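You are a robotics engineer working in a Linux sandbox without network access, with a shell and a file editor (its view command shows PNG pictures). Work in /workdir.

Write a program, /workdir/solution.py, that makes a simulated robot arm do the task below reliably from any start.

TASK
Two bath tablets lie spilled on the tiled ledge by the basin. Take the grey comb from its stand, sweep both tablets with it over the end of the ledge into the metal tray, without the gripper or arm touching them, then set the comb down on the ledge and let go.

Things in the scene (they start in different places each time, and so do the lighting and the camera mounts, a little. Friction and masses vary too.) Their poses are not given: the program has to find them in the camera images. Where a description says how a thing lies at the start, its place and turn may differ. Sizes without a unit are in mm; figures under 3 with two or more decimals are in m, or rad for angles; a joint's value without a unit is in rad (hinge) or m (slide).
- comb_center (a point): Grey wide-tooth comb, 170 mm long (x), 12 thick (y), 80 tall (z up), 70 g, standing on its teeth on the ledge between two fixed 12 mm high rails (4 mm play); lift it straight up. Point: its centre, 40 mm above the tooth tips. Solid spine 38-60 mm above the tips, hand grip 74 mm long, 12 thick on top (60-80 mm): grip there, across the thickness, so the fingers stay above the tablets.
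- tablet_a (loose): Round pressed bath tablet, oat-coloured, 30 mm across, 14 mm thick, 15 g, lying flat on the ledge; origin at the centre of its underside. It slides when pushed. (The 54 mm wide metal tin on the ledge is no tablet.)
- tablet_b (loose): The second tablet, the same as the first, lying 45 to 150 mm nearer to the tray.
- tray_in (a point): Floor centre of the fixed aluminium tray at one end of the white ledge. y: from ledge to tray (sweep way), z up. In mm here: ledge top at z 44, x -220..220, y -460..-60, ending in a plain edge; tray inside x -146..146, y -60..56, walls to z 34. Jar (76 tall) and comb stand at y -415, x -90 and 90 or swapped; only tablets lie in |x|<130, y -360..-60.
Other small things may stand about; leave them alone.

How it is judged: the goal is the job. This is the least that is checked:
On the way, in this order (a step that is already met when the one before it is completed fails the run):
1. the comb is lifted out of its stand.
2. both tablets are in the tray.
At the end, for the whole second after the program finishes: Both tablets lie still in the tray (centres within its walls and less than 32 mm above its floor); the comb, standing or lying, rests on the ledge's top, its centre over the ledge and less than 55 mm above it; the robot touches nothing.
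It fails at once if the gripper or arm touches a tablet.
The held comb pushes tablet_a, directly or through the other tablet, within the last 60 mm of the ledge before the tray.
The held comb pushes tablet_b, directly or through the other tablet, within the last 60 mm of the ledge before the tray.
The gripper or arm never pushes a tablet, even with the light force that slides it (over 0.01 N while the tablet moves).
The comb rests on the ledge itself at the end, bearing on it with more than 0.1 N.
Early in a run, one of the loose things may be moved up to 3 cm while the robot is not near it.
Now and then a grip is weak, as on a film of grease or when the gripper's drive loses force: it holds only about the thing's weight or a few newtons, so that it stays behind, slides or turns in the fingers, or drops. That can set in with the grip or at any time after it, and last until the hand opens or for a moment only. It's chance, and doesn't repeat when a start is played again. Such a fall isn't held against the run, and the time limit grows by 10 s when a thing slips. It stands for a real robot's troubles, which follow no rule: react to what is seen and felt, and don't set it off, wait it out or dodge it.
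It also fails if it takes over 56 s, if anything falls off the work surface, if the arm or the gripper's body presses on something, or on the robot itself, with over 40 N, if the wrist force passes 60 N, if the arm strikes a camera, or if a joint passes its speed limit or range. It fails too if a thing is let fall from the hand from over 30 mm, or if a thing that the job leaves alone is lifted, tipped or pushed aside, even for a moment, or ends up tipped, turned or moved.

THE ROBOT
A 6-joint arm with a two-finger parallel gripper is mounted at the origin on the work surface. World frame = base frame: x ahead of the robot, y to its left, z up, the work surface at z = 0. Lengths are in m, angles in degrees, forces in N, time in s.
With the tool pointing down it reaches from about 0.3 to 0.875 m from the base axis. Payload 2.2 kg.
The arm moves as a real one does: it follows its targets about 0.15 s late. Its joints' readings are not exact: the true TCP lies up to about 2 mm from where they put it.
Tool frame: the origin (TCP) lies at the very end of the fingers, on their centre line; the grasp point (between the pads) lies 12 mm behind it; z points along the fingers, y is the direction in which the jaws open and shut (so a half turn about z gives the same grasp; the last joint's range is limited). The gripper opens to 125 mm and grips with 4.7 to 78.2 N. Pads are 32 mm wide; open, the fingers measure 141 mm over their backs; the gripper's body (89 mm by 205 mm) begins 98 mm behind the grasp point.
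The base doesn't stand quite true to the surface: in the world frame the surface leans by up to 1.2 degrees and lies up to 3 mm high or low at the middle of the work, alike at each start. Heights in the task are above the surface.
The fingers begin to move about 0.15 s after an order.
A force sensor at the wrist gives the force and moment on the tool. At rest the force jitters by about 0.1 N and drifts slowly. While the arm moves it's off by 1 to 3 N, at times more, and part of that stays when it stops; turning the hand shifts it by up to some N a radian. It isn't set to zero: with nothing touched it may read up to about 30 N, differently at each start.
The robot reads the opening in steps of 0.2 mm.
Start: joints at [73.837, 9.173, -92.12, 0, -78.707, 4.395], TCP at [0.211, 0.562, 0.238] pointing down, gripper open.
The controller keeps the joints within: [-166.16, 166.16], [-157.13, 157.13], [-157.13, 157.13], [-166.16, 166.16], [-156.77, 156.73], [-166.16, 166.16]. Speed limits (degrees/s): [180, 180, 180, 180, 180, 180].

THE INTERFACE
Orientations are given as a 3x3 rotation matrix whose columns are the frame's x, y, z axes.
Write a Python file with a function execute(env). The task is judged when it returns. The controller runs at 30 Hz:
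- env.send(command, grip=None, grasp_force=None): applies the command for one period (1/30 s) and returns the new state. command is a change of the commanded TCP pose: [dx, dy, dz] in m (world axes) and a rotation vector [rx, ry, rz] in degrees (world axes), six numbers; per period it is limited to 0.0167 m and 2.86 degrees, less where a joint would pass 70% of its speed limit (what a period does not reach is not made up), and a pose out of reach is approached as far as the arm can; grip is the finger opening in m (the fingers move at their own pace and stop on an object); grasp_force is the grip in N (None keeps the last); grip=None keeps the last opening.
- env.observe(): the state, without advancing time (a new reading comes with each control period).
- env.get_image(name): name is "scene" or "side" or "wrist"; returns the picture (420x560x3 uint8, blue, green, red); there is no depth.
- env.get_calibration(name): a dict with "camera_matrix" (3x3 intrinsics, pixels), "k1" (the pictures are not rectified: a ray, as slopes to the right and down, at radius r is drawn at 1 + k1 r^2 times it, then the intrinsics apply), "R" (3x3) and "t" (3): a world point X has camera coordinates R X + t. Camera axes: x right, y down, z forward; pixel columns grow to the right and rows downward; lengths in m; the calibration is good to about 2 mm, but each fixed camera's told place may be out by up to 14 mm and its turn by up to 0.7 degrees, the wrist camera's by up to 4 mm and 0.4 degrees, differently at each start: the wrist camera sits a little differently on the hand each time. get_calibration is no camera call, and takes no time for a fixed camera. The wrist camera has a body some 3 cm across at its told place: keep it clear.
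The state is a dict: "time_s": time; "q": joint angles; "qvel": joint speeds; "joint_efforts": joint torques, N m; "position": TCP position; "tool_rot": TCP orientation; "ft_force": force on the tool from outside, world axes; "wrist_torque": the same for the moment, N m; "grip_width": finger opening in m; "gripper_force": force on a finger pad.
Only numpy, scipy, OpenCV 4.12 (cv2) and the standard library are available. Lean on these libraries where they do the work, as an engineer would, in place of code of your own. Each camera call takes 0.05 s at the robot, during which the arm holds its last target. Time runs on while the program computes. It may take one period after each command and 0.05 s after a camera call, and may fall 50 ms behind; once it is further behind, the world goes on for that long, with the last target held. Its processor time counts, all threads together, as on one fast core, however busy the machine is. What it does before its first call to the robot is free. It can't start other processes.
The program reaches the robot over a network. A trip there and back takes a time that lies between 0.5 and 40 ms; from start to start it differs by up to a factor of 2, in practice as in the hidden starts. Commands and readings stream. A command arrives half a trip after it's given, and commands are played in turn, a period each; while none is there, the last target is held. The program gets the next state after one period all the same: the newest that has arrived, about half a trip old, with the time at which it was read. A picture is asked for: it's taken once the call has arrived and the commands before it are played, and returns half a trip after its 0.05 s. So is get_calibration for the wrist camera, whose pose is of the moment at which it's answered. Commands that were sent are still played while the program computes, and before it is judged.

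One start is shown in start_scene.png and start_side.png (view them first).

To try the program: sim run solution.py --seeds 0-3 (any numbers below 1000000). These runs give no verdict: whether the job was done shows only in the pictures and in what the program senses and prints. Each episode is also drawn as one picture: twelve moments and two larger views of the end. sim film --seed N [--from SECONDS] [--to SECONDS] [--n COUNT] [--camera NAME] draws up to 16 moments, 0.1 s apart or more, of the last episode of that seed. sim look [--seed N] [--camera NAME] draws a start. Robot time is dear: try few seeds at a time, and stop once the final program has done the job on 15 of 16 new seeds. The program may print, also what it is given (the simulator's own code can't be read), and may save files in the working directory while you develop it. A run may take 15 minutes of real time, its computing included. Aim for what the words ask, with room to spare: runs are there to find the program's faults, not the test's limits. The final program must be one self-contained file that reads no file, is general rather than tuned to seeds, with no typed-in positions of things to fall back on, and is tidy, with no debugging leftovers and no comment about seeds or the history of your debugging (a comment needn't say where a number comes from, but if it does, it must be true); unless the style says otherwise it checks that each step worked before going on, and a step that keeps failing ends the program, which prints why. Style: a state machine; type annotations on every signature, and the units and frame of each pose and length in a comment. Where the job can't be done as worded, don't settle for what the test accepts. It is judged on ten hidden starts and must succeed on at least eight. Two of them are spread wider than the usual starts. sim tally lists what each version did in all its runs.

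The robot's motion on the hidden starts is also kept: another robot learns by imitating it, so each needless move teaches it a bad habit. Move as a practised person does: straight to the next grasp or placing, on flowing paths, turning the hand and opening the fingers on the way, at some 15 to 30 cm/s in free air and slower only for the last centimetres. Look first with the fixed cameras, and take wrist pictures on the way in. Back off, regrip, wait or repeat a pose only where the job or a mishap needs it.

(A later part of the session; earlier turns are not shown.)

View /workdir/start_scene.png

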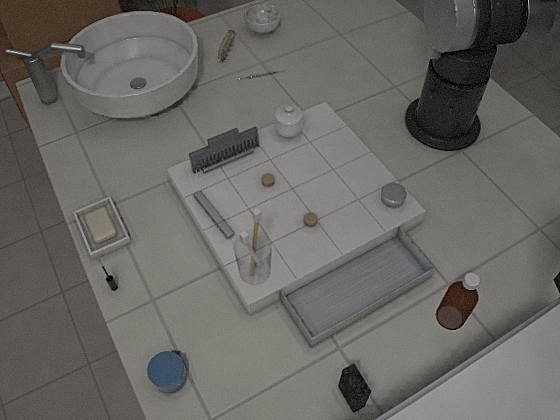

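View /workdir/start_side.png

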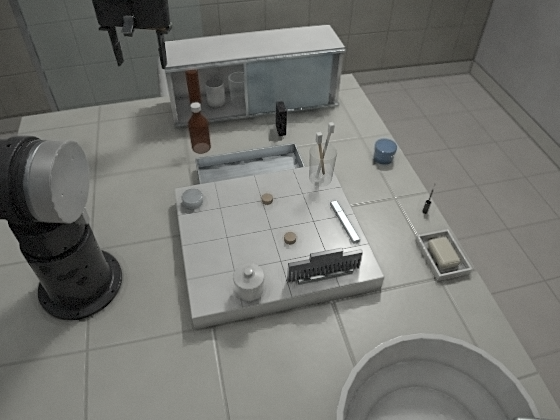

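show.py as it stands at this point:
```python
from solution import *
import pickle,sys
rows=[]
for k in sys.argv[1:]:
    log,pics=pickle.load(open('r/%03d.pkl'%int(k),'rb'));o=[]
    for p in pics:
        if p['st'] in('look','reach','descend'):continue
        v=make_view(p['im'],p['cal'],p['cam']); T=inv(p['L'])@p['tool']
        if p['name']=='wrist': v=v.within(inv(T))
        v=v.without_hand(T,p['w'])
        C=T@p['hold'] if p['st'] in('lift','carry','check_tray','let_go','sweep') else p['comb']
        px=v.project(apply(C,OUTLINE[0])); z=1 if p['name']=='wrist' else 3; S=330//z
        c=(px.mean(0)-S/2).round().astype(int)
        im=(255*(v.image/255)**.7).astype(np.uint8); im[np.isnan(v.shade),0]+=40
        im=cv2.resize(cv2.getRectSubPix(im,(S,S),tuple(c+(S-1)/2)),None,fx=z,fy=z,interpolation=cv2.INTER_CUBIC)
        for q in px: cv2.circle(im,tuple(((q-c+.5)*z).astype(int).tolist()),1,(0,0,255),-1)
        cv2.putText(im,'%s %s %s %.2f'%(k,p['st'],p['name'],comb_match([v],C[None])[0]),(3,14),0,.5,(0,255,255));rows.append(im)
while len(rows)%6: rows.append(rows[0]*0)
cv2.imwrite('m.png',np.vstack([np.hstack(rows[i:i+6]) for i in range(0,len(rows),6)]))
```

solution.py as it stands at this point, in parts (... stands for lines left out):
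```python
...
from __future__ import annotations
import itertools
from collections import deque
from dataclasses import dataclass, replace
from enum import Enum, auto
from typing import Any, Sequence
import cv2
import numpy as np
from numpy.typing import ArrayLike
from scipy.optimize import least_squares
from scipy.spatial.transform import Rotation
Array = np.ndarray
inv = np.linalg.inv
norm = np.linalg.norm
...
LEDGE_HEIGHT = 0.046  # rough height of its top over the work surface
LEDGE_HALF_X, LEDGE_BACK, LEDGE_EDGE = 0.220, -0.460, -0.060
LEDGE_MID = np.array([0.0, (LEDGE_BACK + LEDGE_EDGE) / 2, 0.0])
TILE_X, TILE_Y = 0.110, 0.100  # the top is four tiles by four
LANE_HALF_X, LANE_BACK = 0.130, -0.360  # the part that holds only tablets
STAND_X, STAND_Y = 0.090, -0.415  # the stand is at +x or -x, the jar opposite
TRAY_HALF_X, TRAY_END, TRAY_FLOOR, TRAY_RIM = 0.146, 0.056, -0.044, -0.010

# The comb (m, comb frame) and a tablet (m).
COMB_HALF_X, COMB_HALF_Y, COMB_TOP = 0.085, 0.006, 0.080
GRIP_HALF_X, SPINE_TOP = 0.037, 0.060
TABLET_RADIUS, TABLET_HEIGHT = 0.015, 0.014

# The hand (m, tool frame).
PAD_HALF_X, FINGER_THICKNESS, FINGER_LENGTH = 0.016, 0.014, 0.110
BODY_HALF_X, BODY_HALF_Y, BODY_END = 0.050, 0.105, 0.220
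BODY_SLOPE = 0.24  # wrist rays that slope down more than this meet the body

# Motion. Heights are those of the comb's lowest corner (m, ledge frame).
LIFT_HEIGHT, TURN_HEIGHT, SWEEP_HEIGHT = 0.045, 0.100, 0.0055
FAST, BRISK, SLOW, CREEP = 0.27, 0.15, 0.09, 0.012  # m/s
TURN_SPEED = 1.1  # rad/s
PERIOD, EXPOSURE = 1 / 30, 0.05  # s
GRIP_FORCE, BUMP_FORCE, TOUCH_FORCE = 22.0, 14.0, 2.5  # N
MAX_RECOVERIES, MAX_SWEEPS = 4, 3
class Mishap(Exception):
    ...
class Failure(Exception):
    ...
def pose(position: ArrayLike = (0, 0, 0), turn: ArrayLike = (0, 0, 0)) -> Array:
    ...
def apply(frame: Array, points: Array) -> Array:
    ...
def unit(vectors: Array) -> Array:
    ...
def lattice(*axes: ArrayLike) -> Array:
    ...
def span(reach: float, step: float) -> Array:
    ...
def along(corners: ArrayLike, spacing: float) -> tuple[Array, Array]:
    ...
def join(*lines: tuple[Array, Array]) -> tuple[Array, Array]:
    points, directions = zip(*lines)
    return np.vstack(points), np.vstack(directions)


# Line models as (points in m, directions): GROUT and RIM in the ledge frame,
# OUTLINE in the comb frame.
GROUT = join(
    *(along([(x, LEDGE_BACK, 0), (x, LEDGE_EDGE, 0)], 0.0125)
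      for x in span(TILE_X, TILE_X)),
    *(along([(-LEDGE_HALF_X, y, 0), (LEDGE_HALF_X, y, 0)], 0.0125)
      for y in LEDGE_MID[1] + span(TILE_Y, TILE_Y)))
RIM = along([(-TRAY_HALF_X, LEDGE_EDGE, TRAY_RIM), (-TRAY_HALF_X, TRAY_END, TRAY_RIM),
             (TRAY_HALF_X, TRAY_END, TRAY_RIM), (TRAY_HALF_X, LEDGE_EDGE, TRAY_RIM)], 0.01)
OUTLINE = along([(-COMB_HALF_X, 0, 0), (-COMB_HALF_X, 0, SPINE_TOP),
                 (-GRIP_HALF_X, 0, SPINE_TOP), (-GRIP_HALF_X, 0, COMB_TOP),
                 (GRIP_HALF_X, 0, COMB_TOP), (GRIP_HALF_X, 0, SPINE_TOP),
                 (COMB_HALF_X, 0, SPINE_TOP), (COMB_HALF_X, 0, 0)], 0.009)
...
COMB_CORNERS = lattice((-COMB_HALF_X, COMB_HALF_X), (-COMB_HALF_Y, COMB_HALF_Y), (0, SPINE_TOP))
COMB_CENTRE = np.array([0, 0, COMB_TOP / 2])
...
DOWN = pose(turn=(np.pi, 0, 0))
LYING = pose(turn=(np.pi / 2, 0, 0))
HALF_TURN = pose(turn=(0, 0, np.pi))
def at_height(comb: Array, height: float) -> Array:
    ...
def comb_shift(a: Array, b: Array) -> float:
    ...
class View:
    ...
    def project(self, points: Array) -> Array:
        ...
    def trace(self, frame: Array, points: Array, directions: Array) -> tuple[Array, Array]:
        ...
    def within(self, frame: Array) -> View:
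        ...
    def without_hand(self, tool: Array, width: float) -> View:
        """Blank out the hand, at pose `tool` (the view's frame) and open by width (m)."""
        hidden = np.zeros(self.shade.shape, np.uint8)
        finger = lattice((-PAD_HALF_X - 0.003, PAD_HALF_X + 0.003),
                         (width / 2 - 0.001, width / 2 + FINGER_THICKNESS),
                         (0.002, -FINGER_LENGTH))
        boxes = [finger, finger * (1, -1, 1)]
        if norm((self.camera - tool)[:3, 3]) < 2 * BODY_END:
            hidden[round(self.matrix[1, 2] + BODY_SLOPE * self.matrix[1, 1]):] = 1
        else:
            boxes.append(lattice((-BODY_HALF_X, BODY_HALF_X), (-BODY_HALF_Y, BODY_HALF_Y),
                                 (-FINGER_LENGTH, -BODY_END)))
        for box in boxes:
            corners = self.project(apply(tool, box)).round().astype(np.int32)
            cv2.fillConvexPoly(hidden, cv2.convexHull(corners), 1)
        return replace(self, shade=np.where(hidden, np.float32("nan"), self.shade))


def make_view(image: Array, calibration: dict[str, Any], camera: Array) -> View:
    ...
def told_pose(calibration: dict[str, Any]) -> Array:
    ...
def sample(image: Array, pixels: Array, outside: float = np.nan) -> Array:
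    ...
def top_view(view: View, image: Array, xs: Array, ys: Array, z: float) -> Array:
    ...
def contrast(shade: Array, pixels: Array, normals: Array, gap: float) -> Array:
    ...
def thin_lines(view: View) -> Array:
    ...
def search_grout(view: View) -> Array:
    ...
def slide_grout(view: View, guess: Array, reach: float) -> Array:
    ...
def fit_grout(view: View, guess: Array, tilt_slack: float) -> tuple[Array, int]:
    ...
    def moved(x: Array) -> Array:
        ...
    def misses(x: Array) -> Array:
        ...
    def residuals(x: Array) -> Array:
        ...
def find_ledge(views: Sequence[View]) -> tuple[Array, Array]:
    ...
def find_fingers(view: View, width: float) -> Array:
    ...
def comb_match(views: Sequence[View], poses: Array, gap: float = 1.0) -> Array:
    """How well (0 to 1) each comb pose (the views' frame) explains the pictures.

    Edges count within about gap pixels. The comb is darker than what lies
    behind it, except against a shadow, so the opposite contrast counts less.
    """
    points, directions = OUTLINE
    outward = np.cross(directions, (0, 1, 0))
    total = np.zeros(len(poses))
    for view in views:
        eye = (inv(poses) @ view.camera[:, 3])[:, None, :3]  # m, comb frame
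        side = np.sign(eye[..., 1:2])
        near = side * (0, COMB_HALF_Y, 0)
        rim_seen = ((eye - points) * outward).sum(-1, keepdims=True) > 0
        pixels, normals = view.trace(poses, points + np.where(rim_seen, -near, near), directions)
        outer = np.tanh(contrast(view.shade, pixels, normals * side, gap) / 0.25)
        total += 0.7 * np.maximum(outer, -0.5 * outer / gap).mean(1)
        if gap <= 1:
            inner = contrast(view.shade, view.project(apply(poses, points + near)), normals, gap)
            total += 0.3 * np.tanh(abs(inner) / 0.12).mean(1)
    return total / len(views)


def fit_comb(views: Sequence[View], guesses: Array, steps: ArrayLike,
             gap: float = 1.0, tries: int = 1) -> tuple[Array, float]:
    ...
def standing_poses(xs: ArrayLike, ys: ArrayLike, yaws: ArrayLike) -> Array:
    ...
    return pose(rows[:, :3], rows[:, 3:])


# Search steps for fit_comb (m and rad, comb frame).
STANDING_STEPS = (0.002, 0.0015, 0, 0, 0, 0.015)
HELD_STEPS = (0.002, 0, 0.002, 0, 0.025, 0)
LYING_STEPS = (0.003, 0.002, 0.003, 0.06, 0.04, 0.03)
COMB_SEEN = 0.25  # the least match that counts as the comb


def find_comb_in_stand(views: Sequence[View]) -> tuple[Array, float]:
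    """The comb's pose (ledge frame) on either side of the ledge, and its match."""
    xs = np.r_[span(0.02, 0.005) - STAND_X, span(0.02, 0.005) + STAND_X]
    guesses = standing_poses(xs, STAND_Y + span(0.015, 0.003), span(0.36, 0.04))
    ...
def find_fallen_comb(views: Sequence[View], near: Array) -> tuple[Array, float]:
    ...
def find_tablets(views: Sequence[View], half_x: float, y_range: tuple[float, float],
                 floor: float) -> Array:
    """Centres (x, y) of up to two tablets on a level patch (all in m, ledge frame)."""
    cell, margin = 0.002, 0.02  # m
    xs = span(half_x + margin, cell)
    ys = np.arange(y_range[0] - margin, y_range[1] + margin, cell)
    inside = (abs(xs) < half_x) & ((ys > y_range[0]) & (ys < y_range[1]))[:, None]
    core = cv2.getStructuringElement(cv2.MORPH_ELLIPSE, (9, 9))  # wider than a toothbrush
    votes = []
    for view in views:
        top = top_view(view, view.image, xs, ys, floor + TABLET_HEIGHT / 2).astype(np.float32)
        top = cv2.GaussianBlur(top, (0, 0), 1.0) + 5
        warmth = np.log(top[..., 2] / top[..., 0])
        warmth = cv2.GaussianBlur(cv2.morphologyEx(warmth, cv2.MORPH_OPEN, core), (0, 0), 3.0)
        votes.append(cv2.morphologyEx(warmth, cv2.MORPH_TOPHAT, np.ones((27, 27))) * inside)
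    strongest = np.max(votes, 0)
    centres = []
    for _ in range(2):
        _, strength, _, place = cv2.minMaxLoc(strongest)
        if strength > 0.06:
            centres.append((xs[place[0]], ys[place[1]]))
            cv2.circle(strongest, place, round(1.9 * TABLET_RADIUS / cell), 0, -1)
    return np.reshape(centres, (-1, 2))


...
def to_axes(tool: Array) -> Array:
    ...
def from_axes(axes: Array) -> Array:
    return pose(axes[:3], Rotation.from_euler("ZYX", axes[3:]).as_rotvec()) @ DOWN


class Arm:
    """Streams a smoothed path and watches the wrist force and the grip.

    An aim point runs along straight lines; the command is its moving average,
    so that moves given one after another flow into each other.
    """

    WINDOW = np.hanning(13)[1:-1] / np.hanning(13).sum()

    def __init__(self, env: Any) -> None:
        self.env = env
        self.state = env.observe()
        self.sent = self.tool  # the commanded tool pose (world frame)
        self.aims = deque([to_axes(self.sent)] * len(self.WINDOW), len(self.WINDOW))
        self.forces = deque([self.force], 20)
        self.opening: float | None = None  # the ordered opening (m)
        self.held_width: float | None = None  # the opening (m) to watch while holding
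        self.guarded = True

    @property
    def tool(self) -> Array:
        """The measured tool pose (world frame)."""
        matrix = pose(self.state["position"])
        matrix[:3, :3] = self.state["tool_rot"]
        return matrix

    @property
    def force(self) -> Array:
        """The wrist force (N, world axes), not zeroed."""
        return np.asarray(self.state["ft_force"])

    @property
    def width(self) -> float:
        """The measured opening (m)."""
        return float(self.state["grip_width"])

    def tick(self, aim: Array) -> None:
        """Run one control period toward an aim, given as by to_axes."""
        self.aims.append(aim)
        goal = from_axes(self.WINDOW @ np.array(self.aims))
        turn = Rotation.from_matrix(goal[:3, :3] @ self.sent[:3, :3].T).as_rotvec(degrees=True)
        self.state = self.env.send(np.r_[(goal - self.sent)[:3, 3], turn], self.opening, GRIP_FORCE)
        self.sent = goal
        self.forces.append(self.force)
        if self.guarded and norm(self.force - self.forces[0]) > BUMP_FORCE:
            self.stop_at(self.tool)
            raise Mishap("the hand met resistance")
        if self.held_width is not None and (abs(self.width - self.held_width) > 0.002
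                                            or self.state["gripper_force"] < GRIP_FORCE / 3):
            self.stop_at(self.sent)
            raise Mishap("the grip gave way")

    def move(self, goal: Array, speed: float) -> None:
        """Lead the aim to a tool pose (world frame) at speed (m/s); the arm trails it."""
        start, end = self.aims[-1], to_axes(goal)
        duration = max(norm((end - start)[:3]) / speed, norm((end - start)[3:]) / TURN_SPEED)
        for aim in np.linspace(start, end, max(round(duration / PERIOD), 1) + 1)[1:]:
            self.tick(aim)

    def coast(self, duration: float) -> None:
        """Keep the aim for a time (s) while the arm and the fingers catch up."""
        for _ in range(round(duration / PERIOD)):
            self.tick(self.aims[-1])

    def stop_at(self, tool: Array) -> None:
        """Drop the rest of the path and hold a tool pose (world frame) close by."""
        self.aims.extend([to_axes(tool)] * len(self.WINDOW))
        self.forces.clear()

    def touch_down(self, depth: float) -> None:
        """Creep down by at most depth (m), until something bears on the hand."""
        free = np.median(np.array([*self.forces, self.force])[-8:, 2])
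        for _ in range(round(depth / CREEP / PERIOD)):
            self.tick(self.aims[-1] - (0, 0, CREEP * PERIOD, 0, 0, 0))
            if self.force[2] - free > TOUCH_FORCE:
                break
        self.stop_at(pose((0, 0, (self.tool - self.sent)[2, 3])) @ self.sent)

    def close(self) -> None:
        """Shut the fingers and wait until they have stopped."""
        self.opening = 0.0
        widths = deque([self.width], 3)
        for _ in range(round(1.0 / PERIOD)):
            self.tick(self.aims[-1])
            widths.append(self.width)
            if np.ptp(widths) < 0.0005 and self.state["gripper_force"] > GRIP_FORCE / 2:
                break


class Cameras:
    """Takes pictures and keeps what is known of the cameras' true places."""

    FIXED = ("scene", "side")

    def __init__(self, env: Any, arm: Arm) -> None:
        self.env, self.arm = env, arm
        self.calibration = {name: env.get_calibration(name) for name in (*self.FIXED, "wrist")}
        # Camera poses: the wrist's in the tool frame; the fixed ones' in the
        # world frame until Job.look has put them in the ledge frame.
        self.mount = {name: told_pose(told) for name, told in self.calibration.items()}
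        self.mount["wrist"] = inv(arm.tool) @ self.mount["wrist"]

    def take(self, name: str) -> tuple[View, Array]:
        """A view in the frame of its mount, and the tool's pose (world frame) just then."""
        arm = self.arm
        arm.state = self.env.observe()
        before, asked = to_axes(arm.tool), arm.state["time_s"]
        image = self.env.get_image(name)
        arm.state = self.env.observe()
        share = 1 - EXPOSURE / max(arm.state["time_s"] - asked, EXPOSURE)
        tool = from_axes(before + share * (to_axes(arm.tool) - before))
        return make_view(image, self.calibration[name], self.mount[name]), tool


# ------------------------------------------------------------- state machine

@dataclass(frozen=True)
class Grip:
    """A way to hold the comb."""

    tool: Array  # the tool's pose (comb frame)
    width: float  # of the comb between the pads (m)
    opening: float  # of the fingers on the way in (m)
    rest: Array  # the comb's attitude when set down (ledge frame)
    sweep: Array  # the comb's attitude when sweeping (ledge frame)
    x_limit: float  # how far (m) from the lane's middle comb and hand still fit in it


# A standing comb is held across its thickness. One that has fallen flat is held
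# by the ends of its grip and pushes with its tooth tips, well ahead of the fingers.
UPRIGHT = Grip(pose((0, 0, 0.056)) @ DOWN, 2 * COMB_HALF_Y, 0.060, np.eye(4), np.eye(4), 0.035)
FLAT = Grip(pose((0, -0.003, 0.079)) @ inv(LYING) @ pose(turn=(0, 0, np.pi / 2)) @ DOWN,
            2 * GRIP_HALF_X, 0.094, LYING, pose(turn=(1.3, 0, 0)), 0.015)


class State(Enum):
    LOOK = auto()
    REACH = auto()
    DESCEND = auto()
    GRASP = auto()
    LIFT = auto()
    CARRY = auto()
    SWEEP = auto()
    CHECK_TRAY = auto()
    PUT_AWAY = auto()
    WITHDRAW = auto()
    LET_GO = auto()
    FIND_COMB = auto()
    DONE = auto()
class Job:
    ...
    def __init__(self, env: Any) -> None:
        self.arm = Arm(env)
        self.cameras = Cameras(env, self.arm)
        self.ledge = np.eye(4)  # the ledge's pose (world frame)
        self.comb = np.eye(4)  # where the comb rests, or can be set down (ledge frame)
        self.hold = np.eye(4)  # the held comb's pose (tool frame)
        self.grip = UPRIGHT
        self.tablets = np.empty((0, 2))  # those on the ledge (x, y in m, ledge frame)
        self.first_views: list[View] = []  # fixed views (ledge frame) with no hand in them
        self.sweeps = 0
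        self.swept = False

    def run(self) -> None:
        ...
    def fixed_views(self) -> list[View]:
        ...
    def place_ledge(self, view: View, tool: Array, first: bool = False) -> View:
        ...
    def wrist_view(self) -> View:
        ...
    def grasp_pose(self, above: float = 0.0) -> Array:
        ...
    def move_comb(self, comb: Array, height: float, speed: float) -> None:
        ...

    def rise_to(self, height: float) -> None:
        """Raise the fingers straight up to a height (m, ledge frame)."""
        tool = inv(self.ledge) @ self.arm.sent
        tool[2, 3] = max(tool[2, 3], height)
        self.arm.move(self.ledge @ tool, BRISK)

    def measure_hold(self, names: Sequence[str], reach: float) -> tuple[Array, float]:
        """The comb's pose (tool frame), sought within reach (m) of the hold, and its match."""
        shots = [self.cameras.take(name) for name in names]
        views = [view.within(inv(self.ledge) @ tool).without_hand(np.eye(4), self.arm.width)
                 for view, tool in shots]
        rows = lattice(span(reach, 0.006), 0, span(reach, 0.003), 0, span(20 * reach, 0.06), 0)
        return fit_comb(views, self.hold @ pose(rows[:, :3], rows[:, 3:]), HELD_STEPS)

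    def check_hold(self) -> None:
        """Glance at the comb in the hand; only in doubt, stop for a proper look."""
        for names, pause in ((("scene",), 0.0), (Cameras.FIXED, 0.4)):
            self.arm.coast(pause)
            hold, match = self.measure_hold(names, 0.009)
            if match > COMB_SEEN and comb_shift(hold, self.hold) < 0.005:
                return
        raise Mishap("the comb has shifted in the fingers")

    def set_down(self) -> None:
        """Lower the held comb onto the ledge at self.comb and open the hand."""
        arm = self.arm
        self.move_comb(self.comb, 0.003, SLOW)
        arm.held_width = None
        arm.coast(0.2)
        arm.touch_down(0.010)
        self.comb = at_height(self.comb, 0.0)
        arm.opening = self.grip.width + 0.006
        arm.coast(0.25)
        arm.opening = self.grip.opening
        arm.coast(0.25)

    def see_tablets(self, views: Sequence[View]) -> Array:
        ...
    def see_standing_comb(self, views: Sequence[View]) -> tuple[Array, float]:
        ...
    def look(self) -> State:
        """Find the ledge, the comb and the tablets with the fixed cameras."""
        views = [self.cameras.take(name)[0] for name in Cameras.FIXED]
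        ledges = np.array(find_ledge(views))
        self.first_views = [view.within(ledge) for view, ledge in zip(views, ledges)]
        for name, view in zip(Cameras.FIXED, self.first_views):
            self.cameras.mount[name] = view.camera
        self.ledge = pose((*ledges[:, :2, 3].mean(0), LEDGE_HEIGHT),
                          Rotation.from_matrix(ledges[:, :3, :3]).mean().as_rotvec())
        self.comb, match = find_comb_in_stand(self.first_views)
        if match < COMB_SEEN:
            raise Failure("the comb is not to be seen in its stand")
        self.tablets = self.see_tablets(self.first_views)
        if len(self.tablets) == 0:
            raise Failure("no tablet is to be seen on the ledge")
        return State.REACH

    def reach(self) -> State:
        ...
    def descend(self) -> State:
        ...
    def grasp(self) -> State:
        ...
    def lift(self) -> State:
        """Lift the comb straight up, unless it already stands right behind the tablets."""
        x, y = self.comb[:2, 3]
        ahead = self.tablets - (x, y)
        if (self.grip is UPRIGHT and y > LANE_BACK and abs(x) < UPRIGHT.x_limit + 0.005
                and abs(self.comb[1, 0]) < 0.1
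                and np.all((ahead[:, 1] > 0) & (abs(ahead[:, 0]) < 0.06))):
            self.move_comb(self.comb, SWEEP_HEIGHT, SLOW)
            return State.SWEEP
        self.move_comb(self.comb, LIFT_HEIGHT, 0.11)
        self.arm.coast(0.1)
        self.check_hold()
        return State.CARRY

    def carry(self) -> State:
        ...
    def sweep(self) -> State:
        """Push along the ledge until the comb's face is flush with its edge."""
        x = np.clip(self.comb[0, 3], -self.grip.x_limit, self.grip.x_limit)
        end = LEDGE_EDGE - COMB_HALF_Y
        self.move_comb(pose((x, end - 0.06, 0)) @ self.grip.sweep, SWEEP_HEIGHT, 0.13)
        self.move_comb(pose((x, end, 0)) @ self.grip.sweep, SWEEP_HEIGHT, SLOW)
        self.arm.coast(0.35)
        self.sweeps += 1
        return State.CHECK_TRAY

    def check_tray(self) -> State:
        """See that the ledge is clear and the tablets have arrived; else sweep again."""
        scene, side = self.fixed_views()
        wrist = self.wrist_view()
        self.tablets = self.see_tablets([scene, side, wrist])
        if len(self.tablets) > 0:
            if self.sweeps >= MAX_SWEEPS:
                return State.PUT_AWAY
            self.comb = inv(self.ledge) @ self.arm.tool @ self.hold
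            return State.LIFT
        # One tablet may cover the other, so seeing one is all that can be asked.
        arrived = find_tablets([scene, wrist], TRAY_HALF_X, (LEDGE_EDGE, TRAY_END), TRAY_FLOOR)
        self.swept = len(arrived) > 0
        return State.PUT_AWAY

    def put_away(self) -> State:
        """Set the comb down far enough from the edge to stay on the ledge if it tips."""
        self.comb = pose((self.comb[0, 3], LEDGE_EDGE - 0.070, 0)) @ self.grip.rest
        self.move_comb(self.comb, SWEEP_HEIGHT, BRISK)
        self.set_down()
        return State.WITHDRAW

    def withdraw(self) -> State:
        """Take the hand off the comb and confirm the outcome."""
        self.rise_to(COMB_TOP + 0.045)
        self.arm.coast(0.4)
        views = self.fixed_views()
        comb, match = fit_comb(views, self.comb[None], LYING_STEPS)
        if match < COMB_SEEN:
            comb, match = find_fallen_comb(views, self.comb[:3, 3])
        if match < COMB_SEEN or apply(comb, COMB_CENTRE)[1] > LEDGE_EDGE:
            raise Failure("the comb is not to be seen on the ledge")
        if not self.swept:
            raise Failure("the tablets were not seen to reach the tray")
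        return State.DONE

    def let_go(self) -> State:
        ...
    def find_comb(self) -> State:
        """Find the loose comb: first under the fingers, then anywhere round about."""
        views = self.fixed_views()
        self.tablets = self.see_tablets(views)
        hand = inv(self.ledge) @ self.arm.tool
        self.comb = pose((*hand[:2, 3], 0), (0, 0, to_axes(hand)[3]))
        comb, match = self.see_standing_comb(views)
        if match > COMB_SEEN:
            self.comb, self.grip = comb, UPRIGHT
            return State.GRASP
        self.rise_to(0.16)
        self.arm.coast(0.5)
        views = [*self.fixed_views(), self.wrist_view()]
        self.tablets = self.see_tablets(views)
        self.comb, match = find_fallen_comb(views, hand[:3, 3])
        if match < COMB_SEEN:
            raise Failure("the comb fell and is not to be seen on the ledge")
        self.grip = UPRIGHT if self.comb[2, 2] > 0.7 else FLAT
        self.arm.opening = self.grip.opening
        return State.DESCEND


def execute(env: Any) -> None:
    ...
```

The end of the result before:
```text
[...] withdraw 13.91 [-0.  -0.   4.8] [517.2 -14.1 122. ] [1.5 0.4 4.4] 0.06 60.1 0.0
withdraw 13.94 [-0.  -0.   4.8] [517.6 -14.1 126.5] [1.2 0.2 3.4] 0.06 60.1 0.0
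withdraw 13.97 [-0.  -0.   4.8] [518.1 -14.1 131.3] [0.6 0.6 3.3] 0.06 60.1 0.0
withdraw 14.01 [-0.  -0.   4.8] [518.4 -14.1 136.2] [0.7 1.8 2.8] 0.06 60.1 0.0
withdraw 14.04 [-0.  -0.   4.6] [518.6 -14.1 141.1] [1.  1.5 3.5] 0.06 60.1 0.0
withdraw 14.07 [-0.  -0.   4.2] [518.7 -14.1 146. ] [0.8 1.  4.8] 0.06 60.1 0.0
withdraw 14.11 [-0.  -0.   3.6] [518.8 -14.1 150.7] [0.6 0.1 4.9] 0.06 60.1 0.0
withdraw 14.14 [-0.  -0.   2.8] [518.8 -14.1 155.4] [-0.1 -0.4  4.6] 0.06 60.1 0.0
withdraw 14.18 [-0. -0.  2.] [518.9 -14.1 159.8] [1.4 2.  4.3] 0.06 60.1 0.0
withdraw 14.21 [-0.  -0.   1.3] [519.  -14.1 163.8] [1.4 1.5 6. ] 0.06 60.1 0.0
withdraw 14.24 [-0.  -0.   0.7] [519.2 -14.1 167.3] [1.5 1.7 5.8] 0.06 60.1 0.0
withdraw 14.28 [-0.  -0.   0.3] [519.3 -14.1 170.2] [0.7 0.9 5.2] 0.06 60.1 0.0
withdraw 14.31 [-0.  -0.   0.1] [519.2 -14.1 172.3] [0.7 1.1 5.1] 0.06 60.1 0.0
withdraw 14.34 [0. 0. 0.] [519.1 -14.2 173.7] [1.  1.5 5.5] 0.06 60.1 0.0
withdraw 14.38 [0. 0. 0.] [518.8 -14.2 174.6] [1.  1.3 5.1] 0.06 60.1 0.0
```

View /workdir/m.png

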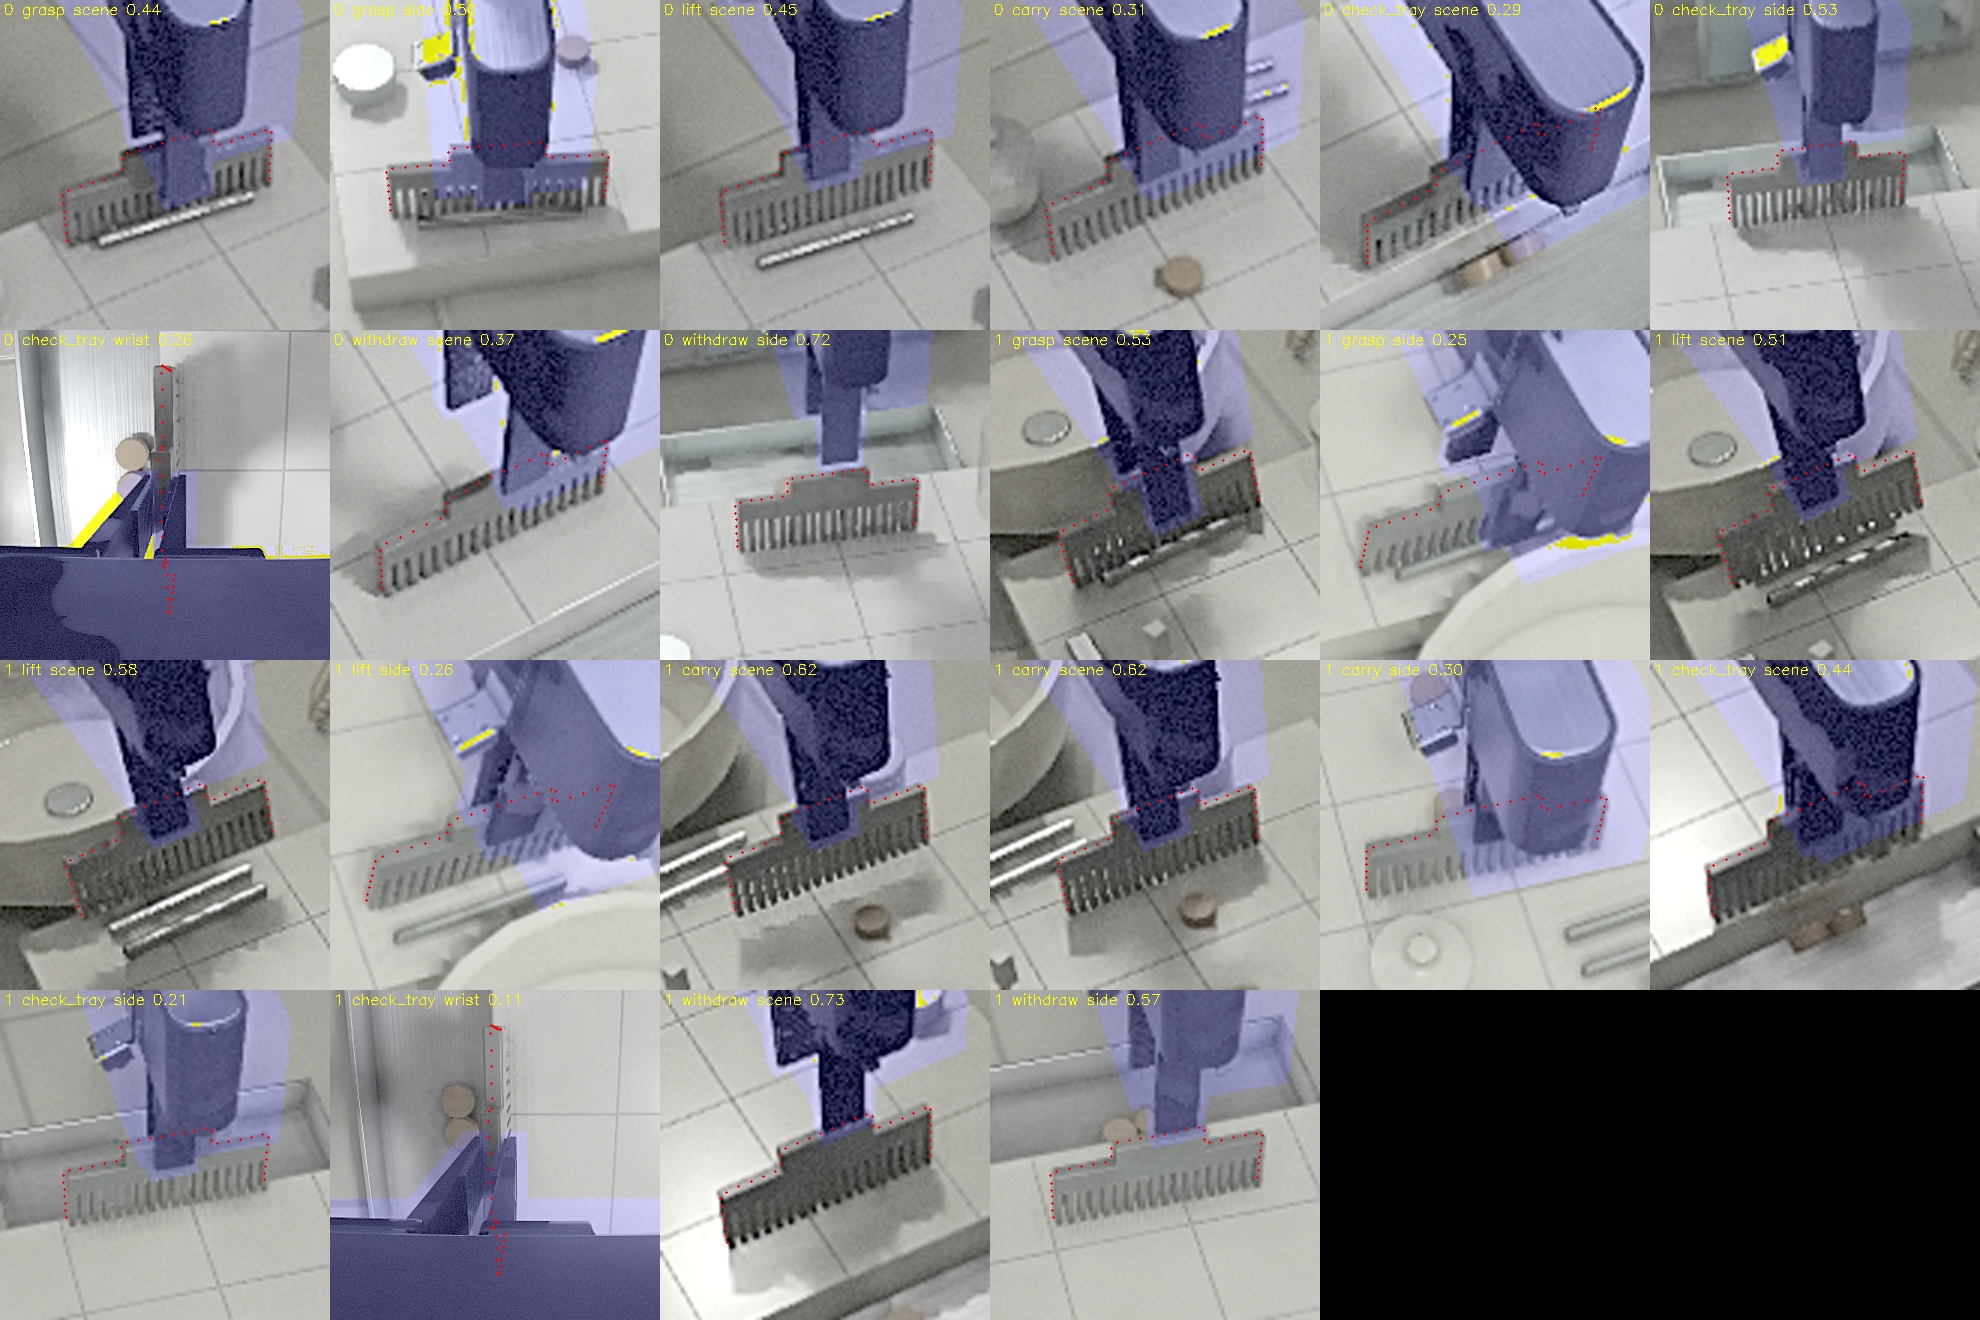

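```bash
cd /workdir; cat > ed.py <<'E'
def edit(*pairs,fn='solution.py'):
    s=open(fn).read()
    for a,b in pairs:
        assert s.count(a)==1,(s.count(a),a)
        s=s.replace(a,b)
    open(fn,'w').write(s)
E
python3 - <<'E'
from ed import edit
edit(("""                 (COMB_HALF_X, 0, SPINE_TOP), (COMB_HALF_X, 0, 0)], 0.009)""",
"""                 (COMB_HALF_X, 0, SPINE_TOP), (COMB_HALF_X, 0, 0),
                 (-COMB_HALF_X, 0, 0)], TOOTH_PITCH)"""),
("GRIP_HALF_X, SPINE_TOP = 0.037, 0.060","GRIP_HALF_X, SPINE_TOP, TOOTH_PITCH = 0.037, 0.060, 0.0106"),
("0.050, 0.105, 0.220","0.040, 0.105, 0.220"),
("""            boxes.append(lattice((-BODY_HALF_X, BODY_HALF_X), (-BODY_HALF_Y, BODY_HALF_Y),
                                 (-FINGER_LENGTH, -BODY_END)))
""","""            bevelled = [(BODY_HALF_X, 0.8 * BODY_HALF_Y), (0.45 * BODY_HALF_X, BODY_HALF_Y)]
            parts.append(np.vstack([lattice((-x, x), (-y, y), (-FINGER_LENGTH, -BODY_END))
                                    for x, y in bevelled]))
"""),("boxes = [finger","parts = [finger"),("for box in boxes","for part in parts"),("apply(tool, box)","apply(tool, part)"),
("""    total = np.zeros(len(poses))
""","""    total, weight = np.zeros((2, len(poses)))
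"""),
("""-0.5 * outer / gap).mean(1)
""","""-0.5 * outer / gap).sum(1)
        weight += np.where(np.isnan(sample(view.shade, pixels)), 0.25, 1.0).sum(1)
"""),("/ 0.12).mean(1)\n    return total / len(views)","/ 0.12).sum(1)\n    return total / weight"),
("""so the opposite contrast counts less.
""","""so the opposite contrast counts less.
    Edges that are hidden count only a little against a pose.
"""),
("""    inside = (abs(xs) < half_x) & ((ys > y_range[0]) & (ys < y_range[1]))[:, None]
""",""),("np.ones((27, 27))) * inside)","np.ones((27, 27))))"),
("""    for _ in range(2):
        _, strength, _, place = cv2.minMaxLoc(strongest)
        if strength > 0.06:
            centres.append((xs[place[0]], ys[place[1]]))
            cv2.circle(strongest, place, round(1.9 * TABLET_RADIUS / cell), 0, -1)
""","""    while len(centres) < 2 and strongest.max() > 0.06:
        column, row = cv2.minMaxLoc(strongest)[3]
        cv2.circle(strongest, (column, row), round(1.9 * TABLET_RADIUS / cell), 0, -1)
        if abs(xs[column]) < half_x and y_range[0] < ys[row] < y_range[1]:
            centres.append((xs[column], ys[row]))
"""))
E
cat > t6.py <<'E'
from solution import *
import pickle,sys
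np.set_printoptions(precision=1,suppress=True,linewidth=200)
for k in sys.argv[1:]:
    log,pics=pickle.load(open('r/%03d.pkl'%int(k),'rb'))
    for p in pics:
        if p['st'] not in('lift','carry','check_tray') or p['name']=='wrist':continue
        T=inv(p['L'])@p['tool'];v=make_view(p['im'],p['cal'],p['cam']).without_hand(T,p['w']);C=T@p['hold']
        rows = lattice(span(.009, 0.006), 0, span(.009, 0.003), 0, span(.18, 0.06), 0)
        c,m=fit_comb([v],C@pose(rows[:,:3],rows[:,3:]),HELD_STEPS)
        print(k,p['st'],p['name'],'%.2f %.2f %.1f'%(comb_match([v],C[None])[0],m,comb_shift(c,C)*1e3),(comb_match([v],np.array([C@pose((0,0,z)) for z in span(.016,.002)]))*100).astype(int))
E
python3 t6.py 0 1; python3 t4.py | cut -c1-150
```

```text
0 lift scene 0.77 0.78 1.2 [33 40 44 39 40 61 73 75 76 70 55 43 46 46 46 43 39]
0 carry scene 0.62 0.67 3.4 [22 25 30 32 31 34 44 55 61 64 64 60 56 49 40 32 29]
0 check_tray scene 0.61 0.70 7.3 [28 25 27 29 39 49 55 59 60 60 57 55 50 43 36 30 29]
0 check_tray side 0.61 0.72 6.3 [43 44 48 55 63 69 70 67 61 49 46 42 40 34 33 33 32]
1 lift scene 0.60 0.74 9.2 [52 61 60 63 68 63 67 69 60 60 56 52 47 45 44 41 38]
1 lift scene 0.66 0.74 11.5 [42 62 73 74 70 50 54 60 65 69 68 58 52 44 44 43 40]
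1 lift side 0.61 0.62 1.8 [24 27 33 39 47 53 58 60 61 56 49 41 34 30 27 26 25]
1 carry scene 0.86 0.89 4.6 [47 50 50 49 47 46 67 81 86 86 83 77 73 64 55 45 41]
1 carry scene 0.82 0.85 3.9 [54 57 59 62 59 62 73 82 82 76 70 60 55 54 48 44 35]
1 carry side 0.55 0.59 3.6 [27 29 29 34 44 52 57 56 54 54 51 46 39 32 29 29 30]
1 check_tray scene 0.77 0.81 5.1 [50 52 57 60 61 65 69 74 76 73 69 60 50 48 42 31 27]
1 check_tray side 0.50 0.57 3.1 [25 29 33 38 45 51 55 55 50 44 36 30 26 24 24 22 22]
0 [  90.  -411.6] 3.5 q 0.73 t 0.37 0.13 [0.61, 0.85] [array([ -30., -177.,    2., -295.]), array([ -30., -177.,    4., -293.])] 0 [-3.3  0.5 -2. ]
1 [  90.6 -419.9] -1.0 q 0.84 t 0.38 0.13 [0.82, 0.86] [array([  -8., -299.,  -18., -187.]), array([  -8., -299.,  -18., -187.])] 0 [-2.8 -3.3 -1. ]
2 [  87.  -414.9] -6.0 q 0.81 t 0.36 0.12 [0.83, 0.79] [array([  14., -289.,    0., -165.]), array([  14., -293.,    0., -171.])] 0 [-3.   0.5  0. ]
3 [  91.6 -419.3] -4.2 q 0.78 t 0.35 0.13 [0.71, 0.85] [array([  12., -271.,   38., -195.]), array([  10., -275.,   34., -199.])] 0 [-0.2 -0.2 -3. ]
4 [  94.  -415.2] -4.3 q 0.83 t 0.37 0.12 [0.86, 0.79] [array([  34., -179.,   34., -303.]), array([  36., -175.,   34., -299.])] 0 [-0.2 -0.2  2. ]
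5 [ -94.5 -415.4] -6.0 q 0.79 t 0.37 0.12 [0.76, 0.81] [array([   0., -273.,  -18., -167.]), array([   0., -273.,  -18., -167.])] 0 [2.5 0.8 1. ]
6 [ -85.  -413.9] -2.1 q 0.85 t 0.36 0.12 [0.86, 0.85] [array([ -24., -263.,  -30., -201.]), array([ -24., -263.,  -30., -201.])] 0 [-1.2  0.8 -4. ]
7 [  93.  -415.2] 4.9 q 0.82 t 0.35 0.11 [0.8, 0.83] [array([ -28., -181.,   22., -277.]), array([ -28., -181.,   24., -275.])] 0 [-1.  -1.2 -2. ]
8 [ -86.1 -417.2] -1.0 q 0.71 t 0.34 0.12 [0.71, 0.71] [array([   8., -277.,  -28., -191.]), array([   8., -275.,  -28., -191.])] 0 [-1.8 -1.5 -2. ]
9 [ -87.8 -410.2] 6.2 q 0.75 t 0.35 0.12 [0.79, 0.71] [array([  22., -161.,   16., -293.]), array([  18., -293.,   24., -159.])] 0 [-0.5  1.5 -2. ]
10 [  89.4 -410.9] 4.9 q 0.73 t 0.35 0.11 [0.72, 0.73] [array([  18., -305.,   28., -195.]), array([  20., -301.,   30., -191.])] 0 [-2.8 -3.   1. ]
11 [ -93.1 -410.3] -5.6 q 0.80 t 0.33 0.11 [0.87, 0.72] [array([   2., -265.,  -24., -183.]), array([ -24., -181.,    2., -263.])] 0 [-4.   1.2  1. ]
12 [  93.5 -411.5] -5.2 q 0.70 t 0.33 0.11 [0.68, 0.72] [array([  34., -293.,   36., -165.]), array([  36., -163.,   34., -295.])] 0 [ 0.5 -0.8 -4. ]
13 [  93.8 -410.8] -6.7 q 0.76 t 0.32 0.11 [0.75, 0.78] [array([ -30., -265.,   22., -161.]), array([  22., -163.,  -30., -267.])] 0 [-0.2  2.  -3. ]
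14 [ -89.5 -414.8] 3.1 q 0.78 t 0.35 0.11 [0.73, 0.82] [array([  12., -259.,   30., -185.]), array([  12., -257.,   32., -183.])] 0 [-2.5  0.5 -2. ]
15 [ -90.  -418.7] -1.6 q 0.88 t 0.34 0.11 [0.9, 0.86] [array([ -22., -283.,   32., -187.]), array([ -22., -281.,   32., -187.])] 0 [-0.8 -4.2 -3. ]
16 [  86.2 -412.6] 4.9 q 0.72 t 0.35 0.12 [0.7, 0.73] [array([ -28., -291.,  -18., -183.]), array([ -16., -181.,  -26., -287.])] 0 [-3.  -0.8 -3. ]
17 [ -93.6 -416.4] 1.2 q 0.81 t 0.36 0.11 [0.78, 0.84] [array([   8., -311.,   -4., -181.]), array([  10., -309.,   -2., -183.])] 0 [ 1.8 -0.8 -3. ]
18 [ -85.1 -415.4] 1.2 q 0.84 t 0.35 0.11 [0.84, 0.84] [array([  14., -277.,   10., -171.]), array([  10., -171.,   14., -275.])] 0 [-2.8  0.5 -4. ]
19 [ -93.  -414.6] 0.2 q 0.83 t 0.34 0.12 [0.81, 0.85] [array([ -34., -171.,   -4., -269.]), array([  -4., -273.,  -32., -171.])] 0 [-0.8 -2.5 -1. ]
5 moving [ 1.8 -0.5  0. ] 126 [461.  -78.9  48.5] [-8.6 -7.5] [ -94.5 -415.4] [ -94.5 -415.4] 0.78 0.76 [ 6.3 23.3 10.5]
5 far [2.  0.8 1. ] 140 [461.  -79.   49.9] [-8.4 -5.5] [ -94.5 -415.4] [ -94.5 -415.4] 0.76 0.71 [ 5.9 17.8 10.2]
5 mid [2.5 0.8 1. ] 123 [461.  -79.1  49.4] [-8.1 -6.2] [ -94.1 -416.2] [ -94.1 -416.2] 0.71 0.50 [ 5.8 18.1 20.3]
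5 near [2.  0.8 1. ] 74 [461.6 -79.1  49.2] [-8.5 -6.3] [ -94.6 -415.8] [ -94.6 -416.2] 0.73 0.61 [ 5.9 18.2 15.8]
12 moving [ 0.2 -1.  -3. ] 107 [ 586.8 -223.2   49.3] [-7.2 -7.6] [  94.1 -411.2] [  94.1 -411.2] 0.72 0.76 [ 6.1 19.1 12.1]
12 far [ 0.2 -1.  -3. ] 83 [ 587.3 -223.2   49.9] [-9.  -4.3] [  94.1 -410.4] [  94.2 -410.4] 0.71 0.75 [ 5.2 16.2 13.1]
12 mid [ 0.2 -1.  -3. ] 71 [ 587.5 -223.5   49.5] [-8.1 -8.2] [  93.6 -411.1] [  93.6 -410.8] 0.67 0.59 [ 5.5 17.8 15.9]
12 near [ 0.2 -1.  -3. ] 54 [ 587.8 -223.8   50.1] [-6.3 -6.4] [  93.  -411.5] [  93.  -411.5] 0.68 0.65 [ 5.3 17.5 13.4]
16 moving [-3.5 -1.2 -1. ] 109 [ 612.8 -298.3   51.3] [-7.5 -3.8] [  86.2 -412.2] [  85.7 -411.9] 0.71 0.73 [ 5.5 17.2 16.7]
16 far [-3.5 -1.2 -1. ] 95 [ 613.3 -300.3   50.7] [-8.5 -4.5] [  85.7 -411.9] [  85.7 -411.8] 0.70 0.68 [ 5.7 16.6 14.8]
16 mid [-3.5 -1.2 -1. ] 83 [ 613.8 -300.2   50.5] [-4.6 -3.4] [  85.2 -412.3] [  85.4 -409. ] 0.66 0.43 [ 5.9 17.1 14.6]
16 near [-3.3 -1.  -2. ] 64 [ 613.9 -300.    49.6] [-4.  -3.2] [  86.2 -412.2] [  87.4 -414.4] 0.67 0.54 [ 6.2 18.  14.6]
```

```bash
cd /workdir; python3 - <<'E'
from ed import edit
s=open('solution.py').read()
a=s.index("    def measure_hold");b=s.index("    def set_down")
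edit((s[a:b],'''    def measure_hold(self, names: Sequence[str], reach: float) -> tuple[Array, float]:
        """The comb's pose (tool frame), sought within reach (m) of the hold, and its match."""
        views = []
        for name in names:
            view, tool = self.cameras.take(name)
            views.append(view if name == "wrist" else view.within(inv(self.ledge) @ tool))
        views = [view.without_hand(np.eye(4), self.arm.width) for view in views]
        rows = lattice(span(reach, 0.008), 0, span(reach, 0.004), 0, span(20 * reach, 0.08), 0)
        same = fit_comb(views, self.hold[None], HELD_STEPS)
        other = fit_comb(views, self.hold @ pose(rows[:, :3], rows[:, 3:]), HELD_STEPS)
        return other if other[1] > same[1] + 0.08 else same

    def check_hold(self) -> None:
        """Glance at the comb in the hand; only in doubt, stop for a proper look."""
        for names, pause in ((("scene",), 0.0), (Cameras.ALL, 0.3)):
            self.arm.coast(pause)
            hold, match = self.measure_hold(names, 0.016)
            if match > COMB_SEEN and comb_shift(hold, self.hold) < 0.008:
                return
        raise Mishap("the comb has shifted in the fingers")

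'''),
("COMB_SEEN = 0.25","COMB_SEEN = 0.5"),
('''    FIXED = ("scene", "side")
''','''    FIXED = ("scene", "side")
    ALL = (*FIXED, "wrist")
'''),('for name in (*self.FIXED, "wrist")','for name in self.ALL'),
("        self.swept = False\n",""),
(s[s.index("    def check_tray"):s.index("    def put_away")],'''    def check_ledge(self) -> State:
        """See that the ledge is clear; else go back for what is left."""
        self.tablets = self.see_tablets([*self.fixed_views(), self.wrist_view()])
        if len(self.tablets) == 0 or self.sweeps >= MAX_SWEEPS:
            return State.PUT_AWAY
        self.comb = inv(self.ledge) @ self.arm.tool @ self.hold
        return State.LIFT

'''),("    CHECK_TRAY = auto()","    CHECK_LEDGE = auto()"),("State.CHECK_TRAY","State.CHECK_LEDGE"),
('''        if not self.swept:
            raise Failure("the tablets were not seen to reach the tray")
''','''        wrist = self.wrist_view()
        if len(self.see_tablets([*views, wrist])) > 0:
            raise Failure(f"a tablet is still on the ledge after {self.sweeps} sweep(s)")
        arrived = find_tablets([*views, wrist], TRAY_HALF_X, (LEDGE_EDGE, TRAY_END), TRAY_FLOOR)
        if len(arrived) == 0:  # one may cover the other
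            raise Failure("the tablets have left the ledge but are not to be seen in the tray")
'''),
('''        x, y = self.comb[:2, 3]
        ahead''','''        if len(self.tablets) == 0:
            raise Mishap("no tablet is to be seen on the ledge")
        x, y = self.comb[:2, 3]
        ahead'''),
('''        self.tablets = self.see_tablets(views)
        hand = inv''','''        self.tablets = self.see_tablets(views)
        if len(self.tablets) == 0 and self.sweeps > 0:
            return State.WITHDRAW
        hand = inv'''),
("""        self.arm.coast(0.35)
        self.sweeps += 1
""","""        self.arm.coast(0.35)
"""),
("""        end = LEDGE_EDGE - COMB_HALF_Y
""","""        end = LEDGE_EDGE - COMB_HALF_Y
        self.sweeps += 1
"""))
E
cat > f.sh <<'E'
#!/bin/bash
# seed state delay duration opening
cat solution.py tail.py > dev.py
cat >> dev.py <<EOF
def FAULT(s,g,f):
    t=s.e.observe()['time_s']
    if not hasattr(s,'ft') and s.st=='$2' and t>s.t0+$3: s.ft=t; print('      INJECT',t)
    if hasattr(s,'ft') and t<s.ft+$4: return $5,f
    return g,f
EOF
sim run dev.py --seeds $1
E
chmod +x f.sh; ./f.sh 0 lift 0.1 0.5 0.014; ./f.sh 11 carry 0.35 0.3 0.02
```

```text
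seed 0: ran (18.17 s, 0.78 s of it while the program computed)
  peaks (forces smoothed over 0.04 s; joint_speed as a share of its limit): {'wrist_N': 7.96, 'joint_speed': 0.19}
  printed:
     0.01 look       comb [  90.  -411.8    0.     0.     0.     3.6] tab [   2. -295.  -30. -177.] w 125.1 dF [0 0 0]
          ledge: tool [ -20.4 -263.7  165. ] change [-6.3 -1.9 -7.2] n [ -6.  -11.8]
     0.63 reach      comb [  90.4 -410.1    0.     0.     0.     3.2] tab [   2. -295.  -30. -177.] w 60.1 dF [6.7 6.5 2.2]
          ledge: tool [  91.  -409.9  103.9] change [-0.  -0.1 -0.2] n [ -6.  -11.8]
     3.76 descend    comb [  90.4 -410.1    0.     0.     0.     3.2] tab [   2. -295.  -30. -177.] w 60.1 dF [3.2 5.5 2. ]
     4.85 grasp      comb [  90.4 -410.1    0.     0.     0.     3.2] tab [   2. -295.  -30. -177.] w 12.0 dF [2.5 1.2 1.8]
          INJECT 5.9667
     5.83 lift       comb [  90.4 -410.1    0.     0.     0.     3.2] tab [   2. -295.  -30. -177.] w 12.2 dF [1.3 0.2 1.6]
    LIFT: the grip gave way
          hold ('scene', 'side') [ -1.   -0.  -12.5  -0.   -0.4   0. ] 0.63 shift 13.1
     6.13 let_go     comb [  90.4 -410.1    0.     0.     0.     3.2] tab [   2. -295.  -30. -177.] w 37.0 dF [2.3 1.1 5.2]
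          fit [  91.1 -411.4    0.     0.     0.     3. ] 0.69
     7.86 find_comb  comb [  91.1 -411.4    0.     0.     0.     3. ] tab [   2. -295.  -30. -177.] w 57.5 dF [0 0 0]
     7.97 grasp      comb [  91.1 -411.4    0.     0.     0.     3. ] tab [   2. -295.  -30. -177.] w 12.0 dF [0.7 1.2 1.8]
          hold ('scene',) [-1.5  0.  -2.5  0.   0.7 -0. ] 0.59 shift 3.9
     8.89 lift       comb [  91.1 -411.4    0.     0.     0.     3. ] tab [   2. -295.  -30. -177.] w 12.0 dF [1.3 0.9 3.7]
          hold ('scene',) [-0.5 -0.   1.   0.  -0.   0. ] 0.68 shift 1.1
     9.45 carry      comb [ -14. -346.    0.    0.    0.    0.] tab [   2. -295.  -30. -177.] w 12.0 dF [2.3 2.3 3.2]
    10.88 sweep      comb [ -14. -346.    0.    0.    0.    0.] tab [   2. -295.  -30. -177.] w 12.0 dF [2.5 1.8 2. ]
          ledge: tool [-11.8 -66.8  62.9] change [ 0.  -0.   0.6] n [ -6.  -11.8]
    13.57 check_ledge comb [ -14. -346.    0.    0.    0.    0.] tab [] w 12.0 dF [0 0 0]
    13.75 put_away   comb [ -14. -130.    0.    0.    0.    0.] tab [] w 37.0 dF [2.2 2.3 9.6]
          fit [ -10.3 -130.5   -0.8   -1.7   -1.7    0. ] 0.79
          ledge: tool [ -12.3 -130.2  124.3] change [ 0.   0.  -0.1] n [ -6.  -11.8]
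          in tray [  4. -24. -26. -22.]
    15.65 withdraw   comb [ -14. -130.    0.    0.    0.    0.] tab [] w 60.1 dF [1.3 1.1 1.8]
    Done: the tablets are in the tray and the comb is on the ledge.
    r/002.pkl
seed 0 drawn, picture: /workdir/pics/film_28_0.png
1 run
seed 11: ran (11.57 s, 0.49 s of it while the program computed)
  peaks (forces smoothed over 0.04 s; joint_speed as a share of its limit): {'wrist_N': 45.46, 'joint_speed': 0.23}
  printed:
     0.01 look       comb [ -92.9 -410.3    0.     0.     0.    -5.4] tab [   2. -265.  -24. -183.] w 125.1 dF [0 0 0]
          ledge: tool [-164.6 -215.1  172.6] change [ 2.  28.7 -4.1] n [-32.7  -2.5]
     0.61 reach      comb [ -92.9 -410.3    0.     0.     0.    -5.4] tab [   2. -265.  -24. -183.] w 60.1 dF [3.  2.1 2.8]
          ledge: tool [ -91.  -409.   109.7] change [0.  0.8 5.2] n [-32.6  -2.5]
     2.80 descend    comb [ -92.9 -410.3    0.     0.     0.    -5.4] tab [   2. -265.  -24. -183.] w 60.1 dF [3.3 6.4 2.5]
     4.03 grasp      comb [ -92.9 -410.3    0.     0.     0.    -5.4] tab [   2. -265.  -24. -183.] w 60.1 dF [ 5.3  1.  19.6]
    GRASP: the hand met resistance
     4.33 let_go     comb [ -92.9 -410.3    0.     0.     0.    -5.4] tab [   2. -265.  -24. -183.] w 60.1 dF [ 5.6  1.5 25.9]
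          fit [ -93.3 -411.1    0.     0.     0.    -5.2] 0.77
     5.13 find_comb  comb [ -93.3 -411.1    0.     0.     0.    -5.2] tab [   2. -265.  -24. -183.] w 60.1 dF [0 0 0]
     5.25 grasp      comb [ -93.3 -411.1    0.     0.     0.    -5.2] tab [   2. -265.  -24. -183.] w 60.1 dF [ 6.4  1.9 19.9]
    GRASP: the hand met resistance
     5.62 let_go     comb [ -93.3 -411.1    0.     0.     0.    -5.2] tab [   2. -265.  -24. -183.] w 60.1 dF [ 8.3  2.5 27.9]
          fit [ -93.1 -411.3    0.     0.     0.    -4.8] 0.77
     6.42 find_comb  comb [ -93.1 -411.3    0.     0.     0.    -4.8] tab [   2. -265.  -24. -183.] w 60.1 dF [0 0 0]
     6.53 grasp      comb [ -93.1 -411.3    0.     0.     0.    -4.8] tab [   2. -265.  -24. -183.] w 60.1 dF [ 5.9  1.8 20.1]
    GRASP: the hand met resistance
     6.90 let_go     comb [ -93.1 -411.3    0.     0.     0.    -4.8] tab [   2. -265.  -24. -183.] w 60.1 dF [ 9.7  3.1 31. ]
          fit [ -92.2 -411.6    0.     0.     0.    -5. ] 0.78
     7.70 find_comb  comb [ -92.2 -411.6    0.     0.     0.    -5. ] tab [   2. -265.  -24. -183.] w 60.1 dF [0 0 0]
     7.82 grasp      comb [ -92.2 -411.6    0.     0.     0.    -5. ] tab [   2. -265.  -24. -183.] w 60.1 dF [ 6.4  1.7 20.6]
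    GRASP: the hand met resistance
     8.18 let_go     comb [ -92.2 -411.6    0.     0.     0.    -5. ] tab [   2. -265.  -24. -183.] w 60.1 dF [ 7.9  2.3 28.7]
          fit [ -91.6 -411.9    0.     0.     0.    -5. ] 0.77
     8.98 find_comb  comb [ -91.6 -411.9    0.     0.     0.    -5. ] tab [   2. -265.  -24. -183.] w 60.1 dF [0 0 0]
     9.10 grasp      comb [ -91.6 -411.9    0.     0.     0.    -5. ] tab [   2. -265.  -24. -183.] w 60.1 dF [ 6.5  1.9 20.3]
    GRASP: the hand met resistance
     9.47 let_go     comb [ -91.6 -411.9    0.     0.     0.    -5. ] tab [   2. -265.  -24. -183.] w 60.1 dF [10.7  3.3 31.3]
    Stopped: gave up after 4 recoveries.
    r/003.pkl
seed 11 drawn, picture: /workdir/pics/film_29_11.png
1 run
```

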